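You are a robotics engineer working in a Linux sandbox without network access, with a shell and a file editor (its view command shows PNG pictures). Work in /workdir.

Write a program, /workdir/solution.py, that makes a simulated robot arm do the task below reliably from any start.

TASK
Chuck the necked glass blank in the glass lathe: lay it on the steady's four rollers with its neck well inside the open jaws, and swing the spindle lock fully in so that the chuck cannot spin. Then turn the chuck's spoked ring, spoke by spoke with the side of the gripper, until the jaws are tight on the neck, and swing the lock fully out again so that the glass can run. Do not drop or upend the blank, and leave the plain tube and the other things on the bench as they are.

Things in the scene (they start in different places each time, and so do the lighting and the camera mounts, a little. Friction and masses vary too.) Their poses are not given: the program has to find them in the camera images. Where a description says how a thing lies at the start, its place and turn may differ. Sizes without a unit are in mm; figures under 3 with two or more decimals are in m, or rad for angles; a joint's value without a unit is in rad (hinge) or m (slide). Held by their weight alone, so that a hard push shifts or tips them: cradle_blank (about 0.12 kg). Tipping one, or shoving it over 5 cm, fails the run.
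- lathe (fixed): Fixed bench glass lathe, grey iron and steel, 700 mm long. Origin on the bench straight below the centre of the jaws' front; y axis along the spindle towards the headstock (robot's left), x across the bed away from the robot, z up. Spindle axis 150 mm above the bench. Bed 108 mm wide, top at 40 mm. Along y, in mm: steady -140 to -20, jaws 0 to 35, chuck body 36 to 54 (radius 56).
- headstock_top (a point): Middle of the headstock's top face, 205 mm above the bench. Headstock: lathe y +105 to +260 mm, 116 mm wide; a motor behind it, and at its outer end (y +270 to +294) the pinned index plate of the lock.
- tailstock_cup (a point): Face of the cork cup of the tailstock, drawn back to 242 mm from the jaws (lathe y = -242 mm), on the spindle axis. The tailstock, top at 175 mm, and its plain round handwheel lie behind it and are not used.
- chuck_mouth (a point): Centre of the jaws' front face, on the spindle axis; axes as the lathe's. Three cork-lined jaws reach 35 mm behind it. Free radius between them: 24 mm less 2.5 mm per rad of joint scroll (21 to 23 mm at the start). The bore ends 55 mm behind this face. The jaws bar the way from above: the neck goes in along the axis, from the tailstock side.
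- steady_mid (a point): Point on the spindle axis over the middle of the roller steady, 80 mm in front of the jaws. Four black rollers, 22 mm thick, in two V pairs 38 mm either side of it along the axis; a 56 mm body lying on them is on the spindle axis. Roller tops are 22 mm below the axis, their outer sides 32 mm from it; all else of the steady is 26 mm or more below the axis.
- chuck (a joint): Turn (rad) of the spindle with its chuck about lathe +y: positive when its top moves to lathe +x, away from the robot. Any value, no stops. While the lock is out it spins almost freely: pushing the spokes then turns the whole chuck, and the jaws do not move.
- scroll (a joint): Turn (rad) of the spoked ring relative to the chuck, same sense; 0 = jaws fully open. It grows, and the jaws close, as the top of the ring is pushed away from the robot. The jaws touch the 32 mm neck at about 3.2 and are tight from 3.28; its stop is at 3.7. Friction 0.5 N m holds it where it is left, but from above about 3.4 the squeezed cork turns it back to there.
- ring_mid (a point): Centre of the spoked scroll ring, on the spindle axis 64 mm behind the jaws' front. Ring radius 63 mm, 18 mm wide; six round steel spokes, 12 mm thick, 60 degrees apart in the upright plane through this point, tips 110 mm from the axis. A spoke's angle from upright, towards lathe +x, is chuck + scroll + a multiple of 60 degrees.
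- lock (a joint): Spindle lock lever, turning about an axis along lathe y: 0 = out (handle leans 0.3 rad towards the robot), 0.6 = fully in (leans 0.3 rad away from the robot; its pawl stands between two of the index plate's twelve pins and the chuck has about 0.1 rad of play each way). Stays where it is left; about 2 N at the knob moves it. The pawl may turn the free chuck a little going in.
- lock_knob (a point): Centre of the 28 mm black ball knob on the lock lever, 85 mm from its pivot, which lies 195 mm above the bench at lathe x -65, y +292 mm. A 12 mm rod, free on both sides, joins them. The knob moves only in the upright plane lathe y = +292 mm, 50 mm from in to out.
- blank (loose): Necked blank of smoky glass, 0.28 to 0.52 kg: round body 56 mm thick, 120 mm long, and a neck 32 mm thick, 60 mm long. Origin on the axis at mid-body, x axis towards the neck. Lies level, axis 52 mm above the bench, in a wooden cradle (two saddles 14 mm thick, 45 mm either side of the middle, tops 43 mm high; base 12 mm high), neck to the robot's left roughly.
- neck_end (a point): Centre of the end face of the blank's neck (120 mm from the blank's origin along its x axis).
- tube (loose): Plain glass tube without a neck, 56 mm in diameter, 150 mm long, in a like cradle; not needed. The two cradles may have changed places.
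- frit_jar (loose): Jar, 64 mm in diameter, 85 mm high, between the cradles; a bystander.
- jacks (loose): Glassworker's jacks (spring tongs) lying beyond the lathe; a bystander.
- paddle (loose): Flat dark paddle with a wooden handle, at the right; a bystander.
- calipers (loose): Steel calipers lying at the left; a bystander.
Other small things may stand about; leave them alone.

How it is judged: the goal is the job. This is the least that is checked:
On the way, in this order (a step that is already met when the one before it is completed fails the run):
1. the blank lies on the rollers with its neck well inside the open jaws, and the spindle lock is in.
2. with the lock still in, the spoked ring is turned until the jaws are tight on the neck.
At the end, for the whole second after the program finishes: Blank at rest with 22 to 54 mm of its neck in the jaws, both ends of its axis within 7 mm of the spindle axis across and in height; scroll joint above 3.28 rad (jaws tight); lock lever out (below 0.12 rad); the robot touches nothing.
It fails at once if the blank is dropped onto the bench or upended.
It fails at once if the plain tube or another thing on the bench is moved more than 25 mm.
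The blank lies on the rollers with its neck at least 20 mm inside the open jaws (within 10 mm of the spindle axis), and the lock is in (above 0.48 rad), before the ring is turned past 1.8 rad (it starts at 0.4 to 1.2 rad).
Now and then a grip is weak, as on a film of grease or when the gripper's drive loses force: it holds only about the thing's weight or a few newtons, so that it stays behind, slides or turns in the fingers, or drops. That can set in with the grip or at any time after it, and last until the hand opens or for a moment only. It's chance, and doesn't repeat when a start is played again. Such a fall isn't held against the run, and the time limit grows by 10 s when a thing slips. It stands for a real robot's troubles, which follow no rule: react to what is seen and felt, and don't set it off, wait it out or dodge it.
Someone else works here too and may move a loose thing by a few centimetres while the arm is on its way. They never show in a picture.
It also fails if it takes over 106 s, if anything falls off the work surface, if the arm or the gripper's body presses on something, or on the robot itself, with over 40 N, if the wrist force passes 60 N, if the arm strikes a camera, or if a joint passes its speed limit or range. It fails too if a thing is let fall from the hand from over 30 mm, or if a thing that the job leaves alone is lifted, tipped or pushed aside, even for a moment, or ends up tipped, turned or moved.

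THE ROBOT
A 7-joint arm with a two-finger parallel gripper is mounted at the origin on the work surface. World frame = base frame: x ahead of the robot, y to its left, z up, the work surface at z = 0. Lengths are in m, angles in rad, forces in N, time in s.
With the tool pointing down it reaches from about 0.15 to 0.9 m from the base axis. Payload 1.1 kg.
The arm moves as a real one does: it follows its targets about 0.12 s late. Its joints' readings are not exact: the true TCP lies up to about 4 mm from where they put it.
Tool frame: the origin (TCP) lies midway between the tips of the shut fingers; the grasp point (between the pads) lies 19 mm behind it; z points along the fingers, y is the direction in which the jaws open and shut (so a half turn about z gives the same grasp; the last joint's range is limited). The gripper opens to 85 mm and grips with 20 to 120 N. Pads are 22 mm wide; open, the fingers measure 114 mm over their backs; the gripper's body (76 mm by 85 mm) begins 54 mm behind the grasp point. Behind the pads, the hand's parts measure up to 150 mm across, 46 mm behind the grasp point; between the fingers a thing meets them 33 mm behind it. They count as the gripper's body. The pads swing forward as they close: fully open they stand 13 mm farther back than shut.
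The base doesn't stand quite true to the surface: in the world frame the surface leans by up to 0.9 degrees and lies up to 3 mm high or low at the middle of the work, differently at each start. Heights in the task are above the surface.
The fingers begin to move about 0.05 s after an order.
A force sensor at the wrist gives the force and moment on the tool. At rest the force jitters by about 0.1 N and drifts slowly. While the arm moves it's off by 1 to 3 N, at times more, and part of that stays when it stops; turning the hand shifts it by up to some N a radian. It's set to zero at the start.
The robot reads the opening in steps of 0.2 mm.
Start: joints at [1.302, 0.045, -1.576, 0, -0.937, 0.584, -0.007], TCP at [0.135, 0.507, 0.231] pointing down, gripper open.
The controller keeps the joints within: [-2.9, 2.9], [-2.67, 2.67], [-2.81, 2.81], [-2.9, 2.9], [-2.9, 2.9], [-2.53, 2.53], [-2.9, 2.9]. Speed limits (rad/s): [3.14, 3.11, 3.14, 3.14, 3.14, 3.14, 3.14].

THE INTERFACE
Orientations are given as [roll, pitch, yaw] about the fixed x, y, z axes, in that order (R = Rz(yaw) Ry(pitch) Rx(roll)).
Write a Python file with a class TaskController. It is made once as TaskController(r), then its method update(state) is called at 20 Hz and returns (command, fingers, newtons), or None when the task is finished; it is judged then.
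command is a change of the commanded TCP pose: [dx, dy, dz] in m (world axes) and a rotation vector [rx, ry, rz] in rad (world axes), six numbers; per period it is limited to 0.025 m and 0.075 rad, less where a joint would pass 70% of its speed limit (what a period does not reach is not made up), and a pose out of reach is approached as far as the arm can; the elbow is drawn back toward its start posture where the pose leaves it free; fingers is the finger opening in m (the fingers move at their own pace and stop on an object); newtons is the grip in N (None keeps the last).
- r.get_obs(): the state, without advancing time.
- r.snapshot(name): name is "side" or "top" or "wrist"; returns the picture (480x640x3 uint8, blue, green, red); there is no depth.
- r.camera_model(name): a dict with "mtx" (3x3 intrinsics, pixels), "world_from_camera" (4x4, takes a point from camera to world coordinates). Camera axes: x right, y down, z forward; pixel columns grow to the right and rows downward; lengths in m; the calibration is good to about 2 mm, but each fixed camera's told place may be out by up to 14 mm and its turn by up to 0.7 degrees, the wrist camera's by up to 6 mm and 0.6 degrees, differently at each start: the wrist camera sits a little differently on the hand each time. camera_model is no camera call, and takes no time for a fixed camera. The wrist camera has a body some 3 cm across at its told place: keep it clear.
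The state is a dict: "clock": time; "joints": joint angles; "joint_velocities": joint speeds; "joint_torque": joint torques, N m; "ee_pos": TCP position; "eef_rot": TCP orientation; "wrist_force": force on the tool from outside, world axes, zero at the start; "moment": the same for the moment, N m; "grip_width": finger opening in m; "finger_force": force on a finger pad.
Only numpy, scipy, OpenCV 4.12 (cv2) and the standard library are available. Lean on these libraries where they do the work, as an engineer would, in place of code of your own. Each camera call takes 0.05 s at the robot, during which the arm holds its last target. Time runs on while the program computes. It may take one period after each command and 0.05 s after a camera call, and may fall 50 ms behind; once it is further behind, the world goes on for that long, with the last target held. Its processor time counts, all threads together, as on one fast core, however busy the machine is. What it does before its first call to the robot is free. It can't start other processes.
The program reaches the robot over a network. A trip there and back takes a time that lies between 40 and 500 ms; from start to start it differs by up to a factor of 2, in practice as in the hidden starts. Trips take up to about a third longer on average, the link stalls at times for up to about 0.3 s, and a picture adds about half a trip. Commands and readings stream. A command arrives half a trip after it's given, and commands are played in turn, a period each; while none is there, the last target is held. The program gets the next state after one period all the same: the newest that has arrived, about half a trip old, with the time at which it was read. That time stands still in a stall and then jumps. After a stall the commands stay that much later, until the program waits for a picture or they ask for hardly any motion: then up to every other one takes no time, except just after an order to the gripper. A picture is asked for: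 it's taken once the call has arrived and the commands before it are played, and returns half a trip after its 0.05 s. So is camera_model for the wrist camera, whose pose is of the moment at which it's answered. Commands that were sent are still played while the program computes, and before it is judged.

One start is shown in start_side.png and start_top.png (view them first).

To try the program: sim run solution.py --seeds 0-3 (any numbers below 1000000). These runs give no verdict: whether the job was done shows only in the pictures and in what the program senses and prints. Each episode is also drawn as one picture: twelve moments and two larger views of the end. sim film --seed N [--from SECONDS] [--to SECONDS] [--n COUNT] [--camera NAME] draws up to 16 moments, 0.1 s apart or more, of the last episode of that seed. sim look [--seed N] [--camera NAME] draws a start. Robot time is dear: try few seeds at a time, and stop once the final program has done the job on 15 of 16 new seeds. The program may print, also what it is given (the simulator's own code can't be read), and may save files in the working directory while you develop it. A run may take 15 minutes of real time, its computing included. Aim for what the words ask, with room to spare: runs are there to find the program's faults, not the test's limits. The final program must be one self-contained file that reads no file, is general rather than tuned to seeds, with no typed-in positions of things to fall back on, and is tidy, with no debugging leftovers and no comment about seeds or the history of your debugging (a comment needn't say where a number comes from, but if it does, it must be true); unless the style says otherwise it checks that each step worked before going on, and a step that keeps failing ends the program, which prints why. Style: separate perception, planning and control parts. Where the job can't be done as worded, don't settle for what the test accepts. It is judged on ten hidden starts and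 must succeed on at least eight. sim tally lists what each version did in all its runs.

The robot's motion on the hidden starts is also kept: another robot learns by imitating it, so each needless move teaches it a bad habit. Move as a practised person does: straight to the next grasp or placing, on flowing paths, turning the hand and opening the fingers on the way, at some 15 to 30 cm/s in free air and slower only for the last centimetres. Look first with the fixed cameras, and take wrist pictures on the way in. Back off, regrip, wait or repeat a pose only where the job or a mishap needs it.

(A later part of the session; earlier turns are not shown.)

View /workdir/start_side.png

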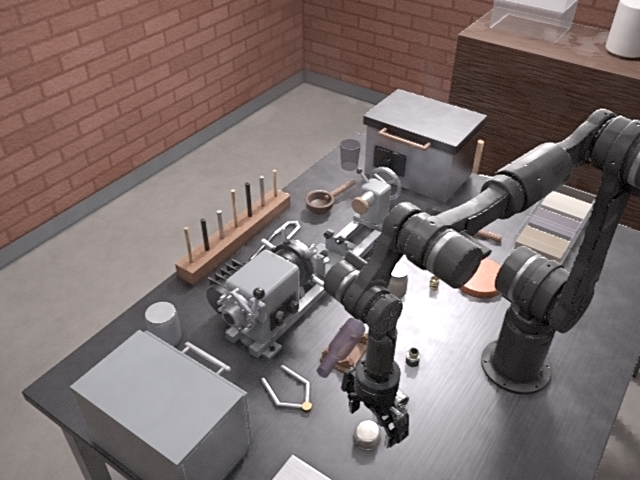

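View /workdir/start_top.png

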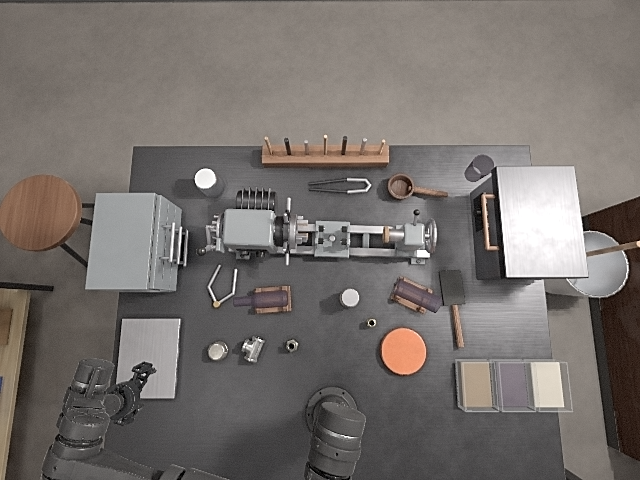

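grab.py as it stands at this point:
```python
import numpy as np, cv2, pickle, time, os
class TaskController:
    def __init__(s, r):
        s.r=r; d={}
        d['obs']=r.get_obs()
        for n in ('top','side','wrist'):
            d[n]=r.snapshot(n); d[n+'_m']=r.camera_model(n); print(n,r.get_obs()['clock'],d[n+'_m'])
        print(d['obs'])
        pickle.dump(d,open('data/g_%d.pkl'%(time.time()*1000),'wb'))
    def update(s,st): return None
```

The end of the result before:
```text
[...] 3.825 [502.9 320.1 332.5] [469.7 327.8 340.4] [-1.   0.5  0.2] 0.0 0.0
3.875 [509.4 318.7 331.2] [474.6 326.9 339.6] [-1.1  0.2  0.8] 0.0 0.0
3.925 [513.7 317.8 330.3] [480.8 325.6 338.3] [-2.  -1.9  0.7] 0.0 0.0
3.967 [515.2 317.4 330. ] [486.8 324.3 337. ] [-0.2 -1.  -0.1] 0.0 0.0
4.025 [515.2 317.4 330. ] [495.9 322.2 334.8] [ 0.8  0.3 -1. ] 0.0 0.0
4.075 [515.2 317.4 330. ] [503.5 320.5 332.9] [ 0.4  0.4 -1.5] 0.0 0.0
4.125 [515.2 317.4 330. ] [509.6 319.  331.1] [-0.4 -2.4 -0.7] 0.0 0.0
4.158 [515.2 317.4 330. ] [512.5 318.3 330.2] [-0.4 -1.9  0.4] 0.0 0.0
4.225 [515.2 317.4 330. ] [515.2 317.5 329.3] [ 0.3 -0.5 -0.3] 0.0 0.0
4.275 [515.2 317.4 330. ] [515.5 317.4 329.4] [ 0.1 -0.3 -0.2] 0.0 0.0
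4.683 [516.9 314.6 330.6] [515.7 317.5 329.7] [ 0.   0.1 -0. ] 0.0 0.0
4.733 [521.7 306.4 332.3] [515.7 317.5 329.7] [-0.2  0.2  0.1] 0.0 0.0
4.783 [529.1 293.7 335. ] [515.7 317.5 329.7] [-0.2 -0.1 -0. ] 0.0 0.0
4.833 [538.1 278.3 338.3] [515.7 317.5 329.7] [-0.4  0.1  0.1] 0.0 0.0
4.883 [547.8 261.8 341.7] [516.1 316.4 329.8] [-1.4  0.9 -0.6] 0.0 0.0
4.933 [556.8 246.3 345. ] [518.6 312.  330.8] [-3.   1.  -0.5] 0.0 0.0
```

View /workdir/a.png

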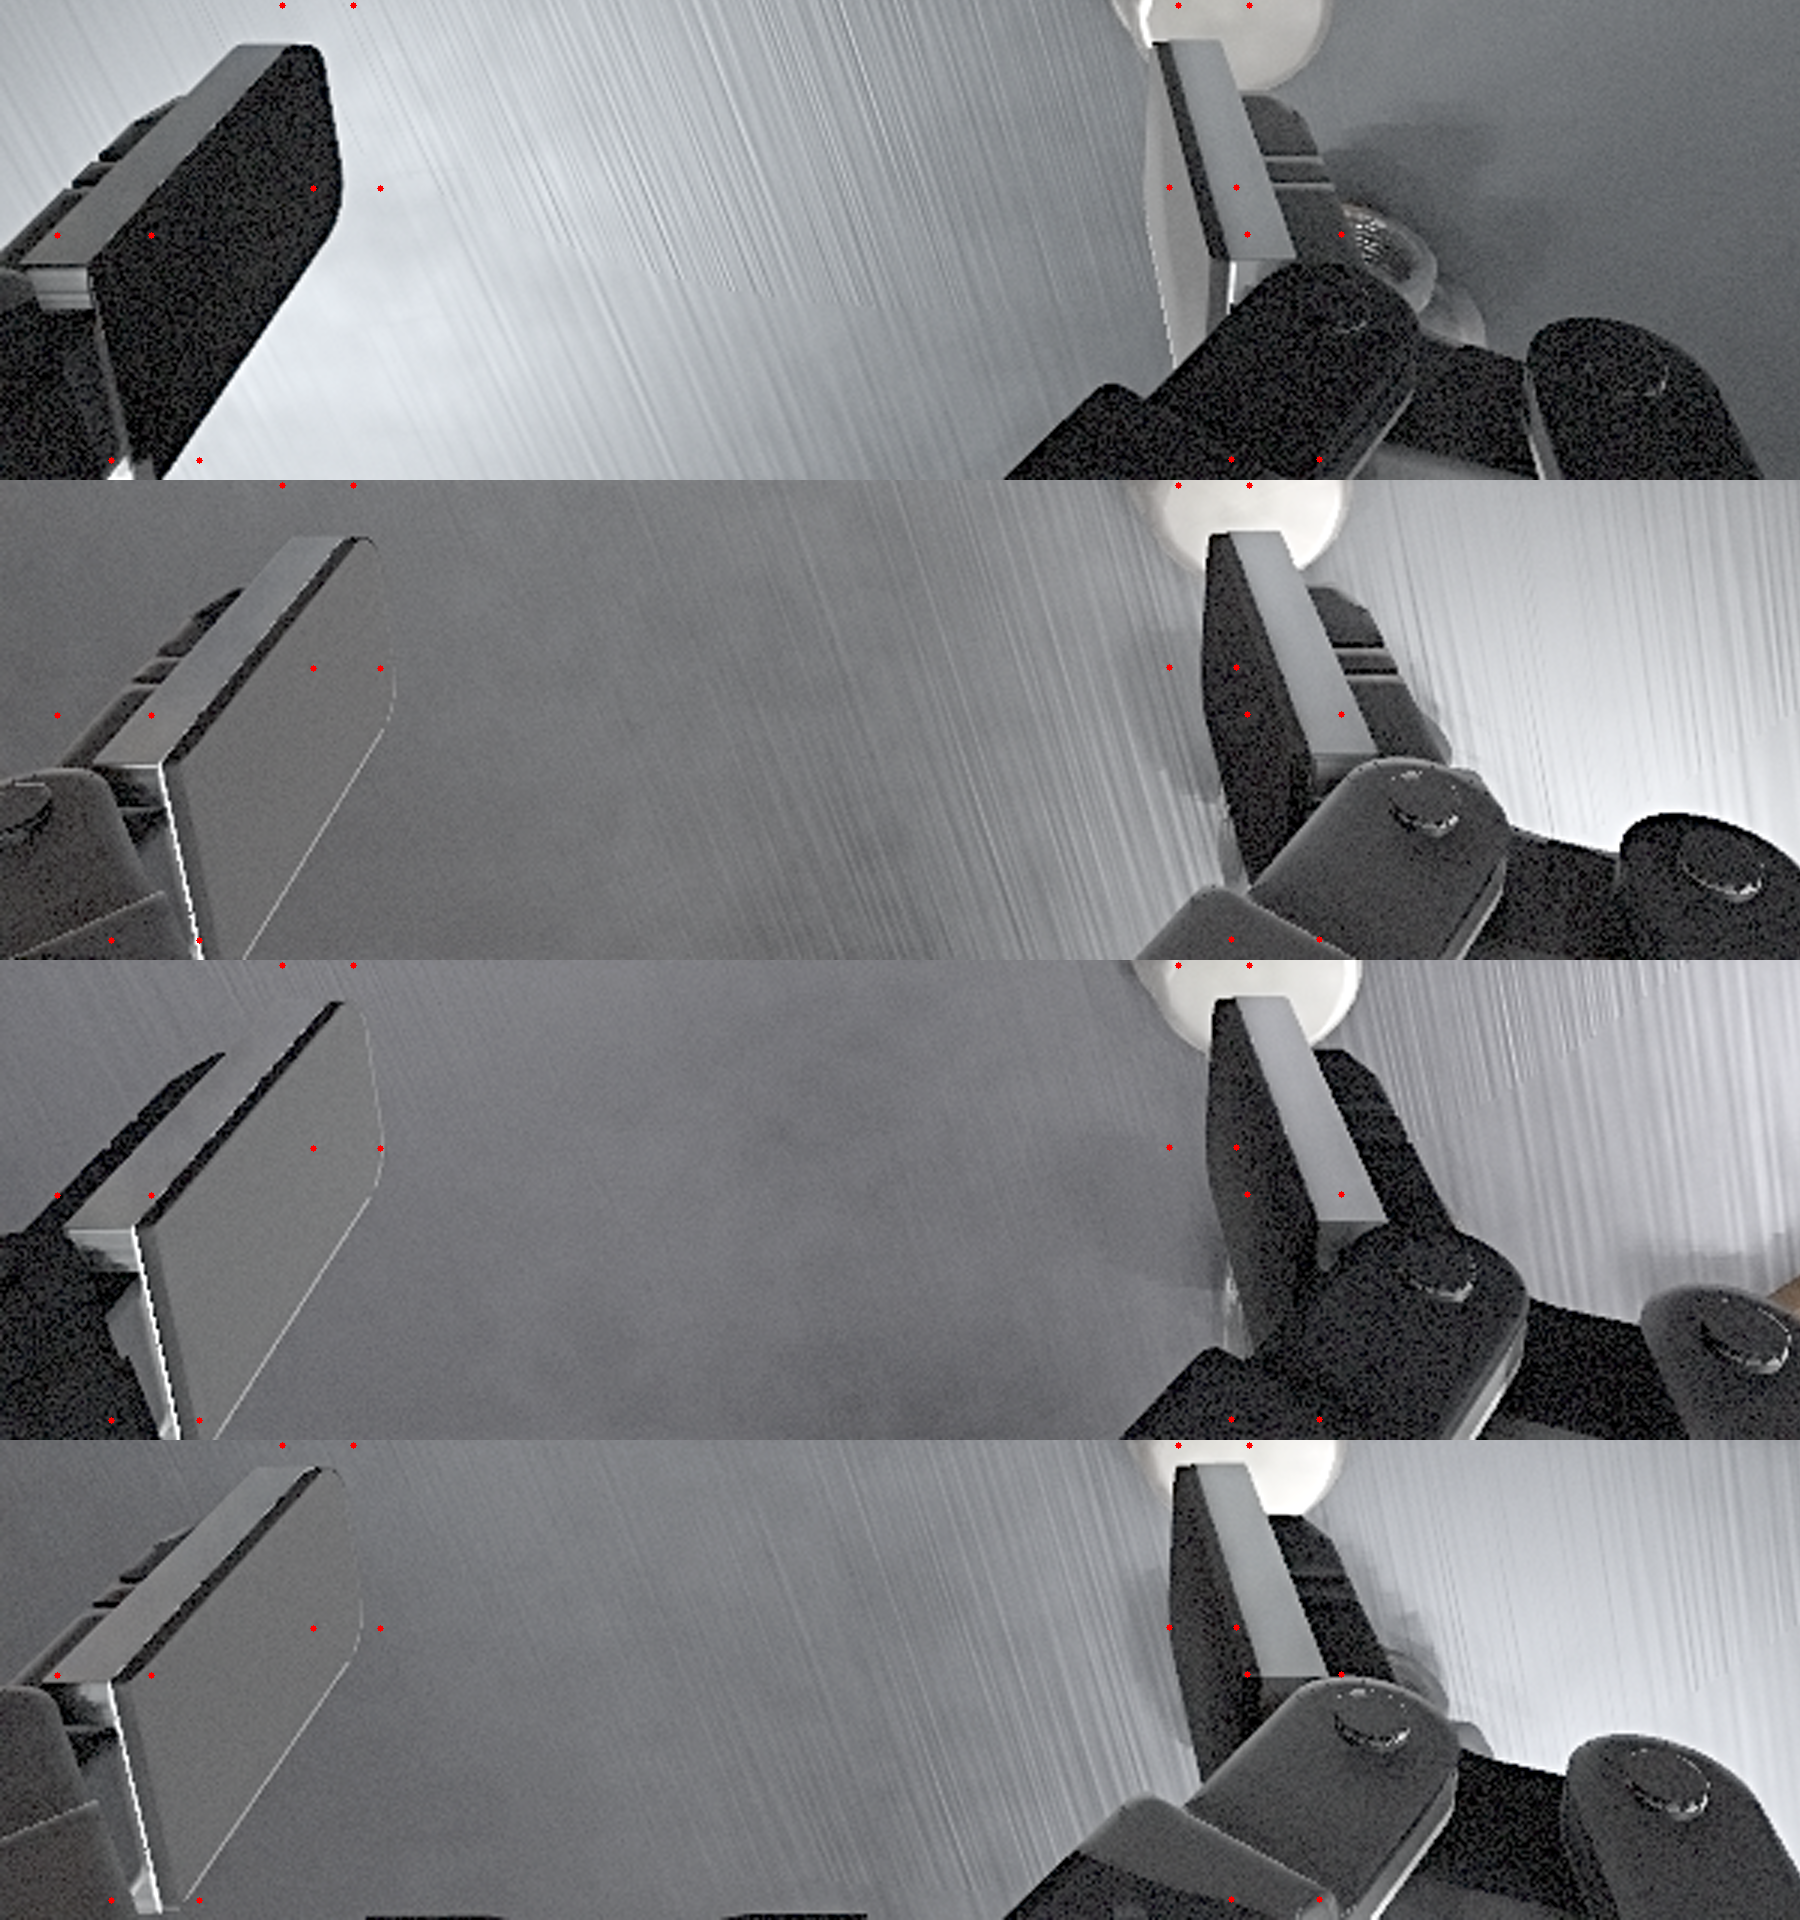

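```bash
cd /workdir; cat > p0.py <<'E'
"""Chuck the necked glass blank in the glass lathe.

Parts: geometry, perception (pictures to poses), planning (poses to paths) and control
(paths to commands, and the steps of the job with their checks). Poses are 4x4 matrices.
"""
from collections import namedtuple
from itertools import product

import cv2
import numpy as np
from scipy.optimize import least_squares, minimize
from scipy.spatial.transform import Rotation, Slerp

MM = 1e-3


def mm(*values):
    return np.array(values, float) * MM


def pose(position=(0, 0, 0), rotvec=(0, 0, 0)):
    T = np.eye(4)
    T[:3, :3] = cv2.Rodrigues(np.array(rotvec, float))[0]
    T[:3, 3] = position
    return T


def apply(T, points):
    return np.asarray(points) @ T[:3, :3].T + T[:3, 3]


inv = np.linalg.inv

# ------------------------------------------------------------------ perception
Part = namedtuple("Part", "points sign layer")


def box(xs, ys, zs):
    return np.array(list(product(xs, ys, zs)), float) * MM


def turned(profile, sides=36):
    a = np.linspace(0, 2 * np.pi, sides, endpoint=False)
    return np.vstack([np.c_[np.full(sides, x), r * np.cos(a), r * np.sin(a)] for x, r in profile]) * MM


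def ball(radius):
    a = np.linspace(0, np.pi, 19)
    return turned(zip(radius * np.cos(a), radius * np.sin(a)))


def sample(image, uv):
    flat = uv.reshape(-1, uv.shape[-2], 2).astype(np.float32)
    values = cv2.remap(image, flat, None, cv2.INTER_LINEAR, borderMode=cv2.BORDER_REPLICATE)
    return values.reshape(uv.shape[:-1])


class View:
    def __init__(self, image, mtx, camera):
        self.image, self.mtx, self.camera = image, mtx, camera
        self.hidden = np.zeros(image.shape[:2], np.uint8)

    def grey(self):
        return cv2.cvtColor(self.image, cv2.COLOR_BGR2GRAY).astype(np.float32)

    def tint(self):
        logs = cv2.log(cv2.GaussianBlur(self.image.astype(np.float32), (0, 0), 1.0) + 12)
        tint = logs @ np.float32([500, -850, 350])
        return tint - np.median(tint[::8, ::8])

    def project(self, points):
        local = (points - self.camera[:3, 3]) @ self.camera[:3, :3]
        return local[..., :2] / np.maximum(local[..., 2:], 0.01) * np.diag(self.mtx)[:2] + self.mtx[:2, 2]

    def hull(self, points):
        uv = self.project(points).astype(np.float32)
        corners = cv2.convexHull(uv, returnPoints=False)[:, 0]
        return corners, uv[corners]

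    def hide(self, points):
        cv2.fillConvexPoly(self.hidden, self.hull(points)[1].round().astype(np.int32), 1)

    def outline(self, parts, T, spacing=5.0):
        height, width = self.hidden.shape
        cover = np.where(self.hidden, 0, 255).astype(np.uint8)
        found = []
        for k, part in sorted(enumerate(parts), key=lambda kp: -kp[1].layer):
            corners, uv = self.hull(apply(T, part.points))
            cv2.fillConvexPoly(cover, uv.round().astype(np.int32), part.layer)
            if part.sign is None:
                continue
            sides = np.roll(uv, -1, 0) - uv
            lengths = np.linalg.norm(sides, axis=1)
            ends = np.cumsum(lengths)
            along = np.arange(spacing / 2, ends[-1], spacing)
            i = np.searchsorted(ends, along)
            share = ((ends[i] - along) / lengths[i])[:, None]
            points = part.points[corners[i]] * share + part.points[np.roll(corners, -1)[i]] * (1 - share)
            normals = sides[i, ::-1] * [1, -1] / lengths[i, None]
            found.append(np.c_[points, normals, np.tile([part.sign, part.layer, k], (len(i), 1))])
        found = np.vstack(found)
        u, v = (self.project(apply(T, found[:, :3])) + 3 * found[:, 3:5]).round().astype(int).T
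        inside = (u > 5) & (u < width - 6) & (v > 5) & (v < height - 6)
        found, u, v = found[inside], u[inside], v[inside]
        found = found[(cover[v, u] > found[:, 6]) & (self.hidden[v, u] == 0)]
        self.ids = found[:, 7].astype(int)
        return found[:, :3], found[:, 3:5], found[:, 5]


class Edges:
    """Matches the outline of a model to the edges in one channel of a view."""

    def __init__(self, view, channel, blur=0.8):
        self.view = view
        self.fine = cv2.GaussianBlur(channel, (0, 0), blur)
        soft = cv2.GaussianBlur(channel, (0, 0), 2.0)
        gx, gy = (cv2.Sobel(soft, -1, *d, scale=1 / 8) for d in ((1, 0), (0, 1)))
        size = cv2.magnitude(gx, gy) + 2.0
        self.gx, self.gy = gx / size, gy / size

    def score(self, parts, T, shifts=np.zeros((1, 3))):
        points, normals, signs = self.view.outline(parts, T, spacing=7.0)
        if len(points) < 10:
            return np.zeros(len(shifts))
        uv = self.view.project(apply(T, points).astype(np.float32) + shifts[:, None])
        fall = -(sample(self.gx, uv) * normals[:, 0] + sample(self.gy, uv) * normals[:, 1])
        return np.where(signs == 0, np.abs(fall), fall * signs).mean(1)

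    def search(self, parts, guesses, reach, step):
        offsets = np.arange(-reach, reach + step / 2, step)
        shifts = np.array(list(product(offsets, offsets, [0.0])))
        scores = np.array([self.score(parts, T, shifts) for T in guesses])
        g, s = np.unravel_index(scores.argmax(), scores.shape)
        return pose(shifts[s]) @ guesses[g]

    def match(self, parts, T, reach):
        points, normals, signs = self.view.outline(parts, T)
        if len(points) < 10:
            return points[:0], normals[:0], normals[:0], 1
        uv = self.view.project(apply(T, points))
        steps = np.arange(-reach - 1.5, reach + 2)
        fall = -np.diff(sample(self.fine, uv[:, None] + steps[:, None] * normals[:, None]))
        fall = np.where(signs[:, None] == 0, np.abs(fall), fall * signs[:, None])
        middle, before, after = fall[:, 1:-1], fall[:, :-2], fall[:, 2:]
        offsets = np.arange(-reach, reach + 1)
        peaks = middle * (middle >= before) * (middle > after) * np.exp(-(offsets / (reach + 1)) ** 2)
        best = np.arange(len(uv)), peaks.argmax(1)
        bend = np.minimum(before[best] - 2 * middle[best] + after[best], -1e-6)
        offset = offsets[best[1]] + 0.5 * (before[best] - after[best]) / bend
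        good = peaks[best] > 1.5
        self.ids = self.view.ids[good]
        return points[good], normals[good], (uv + offset[:, None] * normals)[good], len(points)

    def fit(self, parts, start, sigma, prior=None, reaches=(8, 5, 3)):
        prior = start if prior is None else prior
        offset = inv(prior) @ start
        x = np.r_[offset[:3, 3], Rotation.from_matrix(offset[:3, :3]).as_rotvec()] / sigma
        T, support = start, 0.0
        for reach in reaches:
            points, normals, targets, count = self.match(parts, T, reach)
            if len(points) < 10:
                return T, 0.0

            def misses(x):
                moved = prior @ pose(*np.split(x * sigma, 2))
                return ((self.view.project(apply(moved, points)) - targets) * normals).sum(1)

            def residuals(x, scale=reach / 3):
                e = misses(x)
                return np.r_[0.5 * e / (1 + (e / scale) ** 2) ** 0.35, x]

            x = least_squares(residuals, x, method="lm", xtol=1e-3, ftol=1e-3, max_nfev=80, diff_step=None).x
            T = prior @ pose(*np.split(x * sigma, 2))
            support = np.sum(np.abs(misses(x)) < 1.5) / count
        return T, support
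E
cat > dev.py <<'E'
import pickle,glob,time,numpy as np,cv2
from scipy.spatial.transform import Rotation
np.set_printoptions(precision=2,suppress=True,linewidth=170)
def H(o):
    T=np.eye(4);T[:3,:3]=Rotation.from_euler('xyz',o['eef_rot']).as_matrix();T[:3,3]=o['ee_pos'];return T
def v6(T): return np.r_[T[:3,3]*1e3,np.degrees(Rotation.from_matrix(T[:3,:3]).as_rotvec())]
def draw(view,parts,T,z=2,im=None,col=(0,255,0)):
    if im is None: im=cv2.resize((255*(view.image/255.)**.7).astype(np.uint8),None,fx=z,fy=z,interpolation=cv2.INTER_CUBIC)
    p,n,s=view.outline(parts,T)
    for uv in view.project(p@T[:3,:3].T+T[:3,3]): cv2.circle(im,tuple(((uv+.5)*z).astype(int)),1,col,-1)
    return im
def tile(ims,n,f):
    ims=list(ims)
    while len(ims)%n: ims.append(ims[0]*0)
    cv2.imwrite(f,np.vstack([np.hstack(ims[i:i+n]) for i in range(0,len(ims),n)]))
E
cat > grab.py <<'E'
import numpy as np, cv2, pickle, time, os
class TaskController:
    def __init__(s, r):
        d={}; d['obs']=r.get_obs()
        for n in ('top','wrist'):
            d[n]=r.snapshot(n); d[n+'_m']=r.camera_model(n)
        pickle.dump(d,open('data/g_%d_%d.pkl'%(time.time()*1000,os.getpid()),'wb'))
    def update(s,st): return None
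E
sim run grab.py --seeds 20-39 | tail -3; ls data/g_* | wc -l
cat > t4.py <<'E'
from p0 import *
from dev import *
G=[pickle.load(open(f,'rb')) for f in sorted(glob.glob('data/g_*'))]
X=inv(H(G[0]['obs']))@G[0]['wrist_m']['world_from_camera'];K=G[0]['wrist_m']['mtx']
def pads(y0=44.4,y1=50.3,z0=-16,z1=-52): return [Part(box([11],[s*y0,s*y1],[z0,z1]),1,1) for s in(-1,1)]
ims=[];out=[]
for g in G:
    t=time.time(); v=View(g['wrist'],K,X); e=Edges(v,v.grey()); P=pads()
    T=e.search(P,[pose((0,0,z)) for z in mm(-4,0,4)],7*MM,.7*MM)
    T,s=e.fit(P,T,np.r_[mm(4,4,4),[.005]*3],prior=np.eye(4)); print(v6(T),round(s,2),round(time.time()-t,3)); out.append(v6(T))
    ims.append(draw(v,P,T)[630:900,:1000])
print(np.mean(out,0),np.std(out,0)); tile(ims[:12],2,'a.png')
E
python3 t4.py
```

View /workdir/a.png

```text
seed 39: ran (1.79 s)
  peaks (forces smoothed over 0.04 s; joint_speed as a share of its limit): {'wrist_N': 0.02, 'joint_speed': 0.0}
20 run
22
[-2.05 -3.37 -3.76 -0.03  0.05  0.04] 0.63 0.039
[-2.64  3.05 -1.44  0.02  0.04 -0.02] 0.77 0.021
[-1.91  1.7   0.39  0.06  0.05 -0.05] 0.62 0.02
[-0.4   1.47 -3.39 -0.08  0.01  0.06] 0.68 0.02
[ 0.99  1.29 -0.7   0.04 -0.03 -0.08] 0.76 0.019
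[ 2.44  1.    0.39 -0.06  0.04  0.01] 0.67 0.02
[ 5.07 -3.62  3.59  0.14  0.03 -0.22] 0.74 0.02
[-3.62 -0.2  -0.4  -0.07 -0.    0.08] 0.75 0.019
[-2.14 -2.69 -4.44  0.06  0.04 -0.06] 0.62 0.021
[ 0.54  4.32  3.6   0.02 -0.02 -0.06] 0.77 0.02
[ 3.05 -1.77  3.57 -0.01  0.02  0.01] 0.71 0.021
[-3.26  1.34 -1.74  0.01 -0.   -0.05] 0.69 0.024
[-3.43  0.94 -3.75 -0.03  0.07  0.07] 0.58 0.02
[ 3.8   5.09  0.76 -0.12 -0.05  0.05] 0.74 0.018
[ 6.33  1.02  1.74  0.04  0.03 -0.09] 0.8 0.02
[ 1.57  0.18 -1.58  0.    0.02  0.06] 0.69 0.021
[-3.04 -1.68  0.12  0.11  0.02 -0.21] 0.71 0.021
[-3.35  2.17  5.42  0.12  0.02 -0.23] 0.77 0.018
[-2.    2.07 -0.27 -0.09  0.02  0.11] 0.73 0.019
[ 1.02  3.21  4.19  0.05  0.07 -0.1 ] 0.76 0.018
[-1.34 -0.76 -0.16  0.02  0.06 -0.03] 0.72 0.017
[ 2.78  3.55  1.94  0.04  0.02 -0.05] 0.65 0.02
[-0.07  0.83  0.19  0.01  0.02 -0.03] [2.93 2.34 2.7  0.07 0.03 0.09]
```

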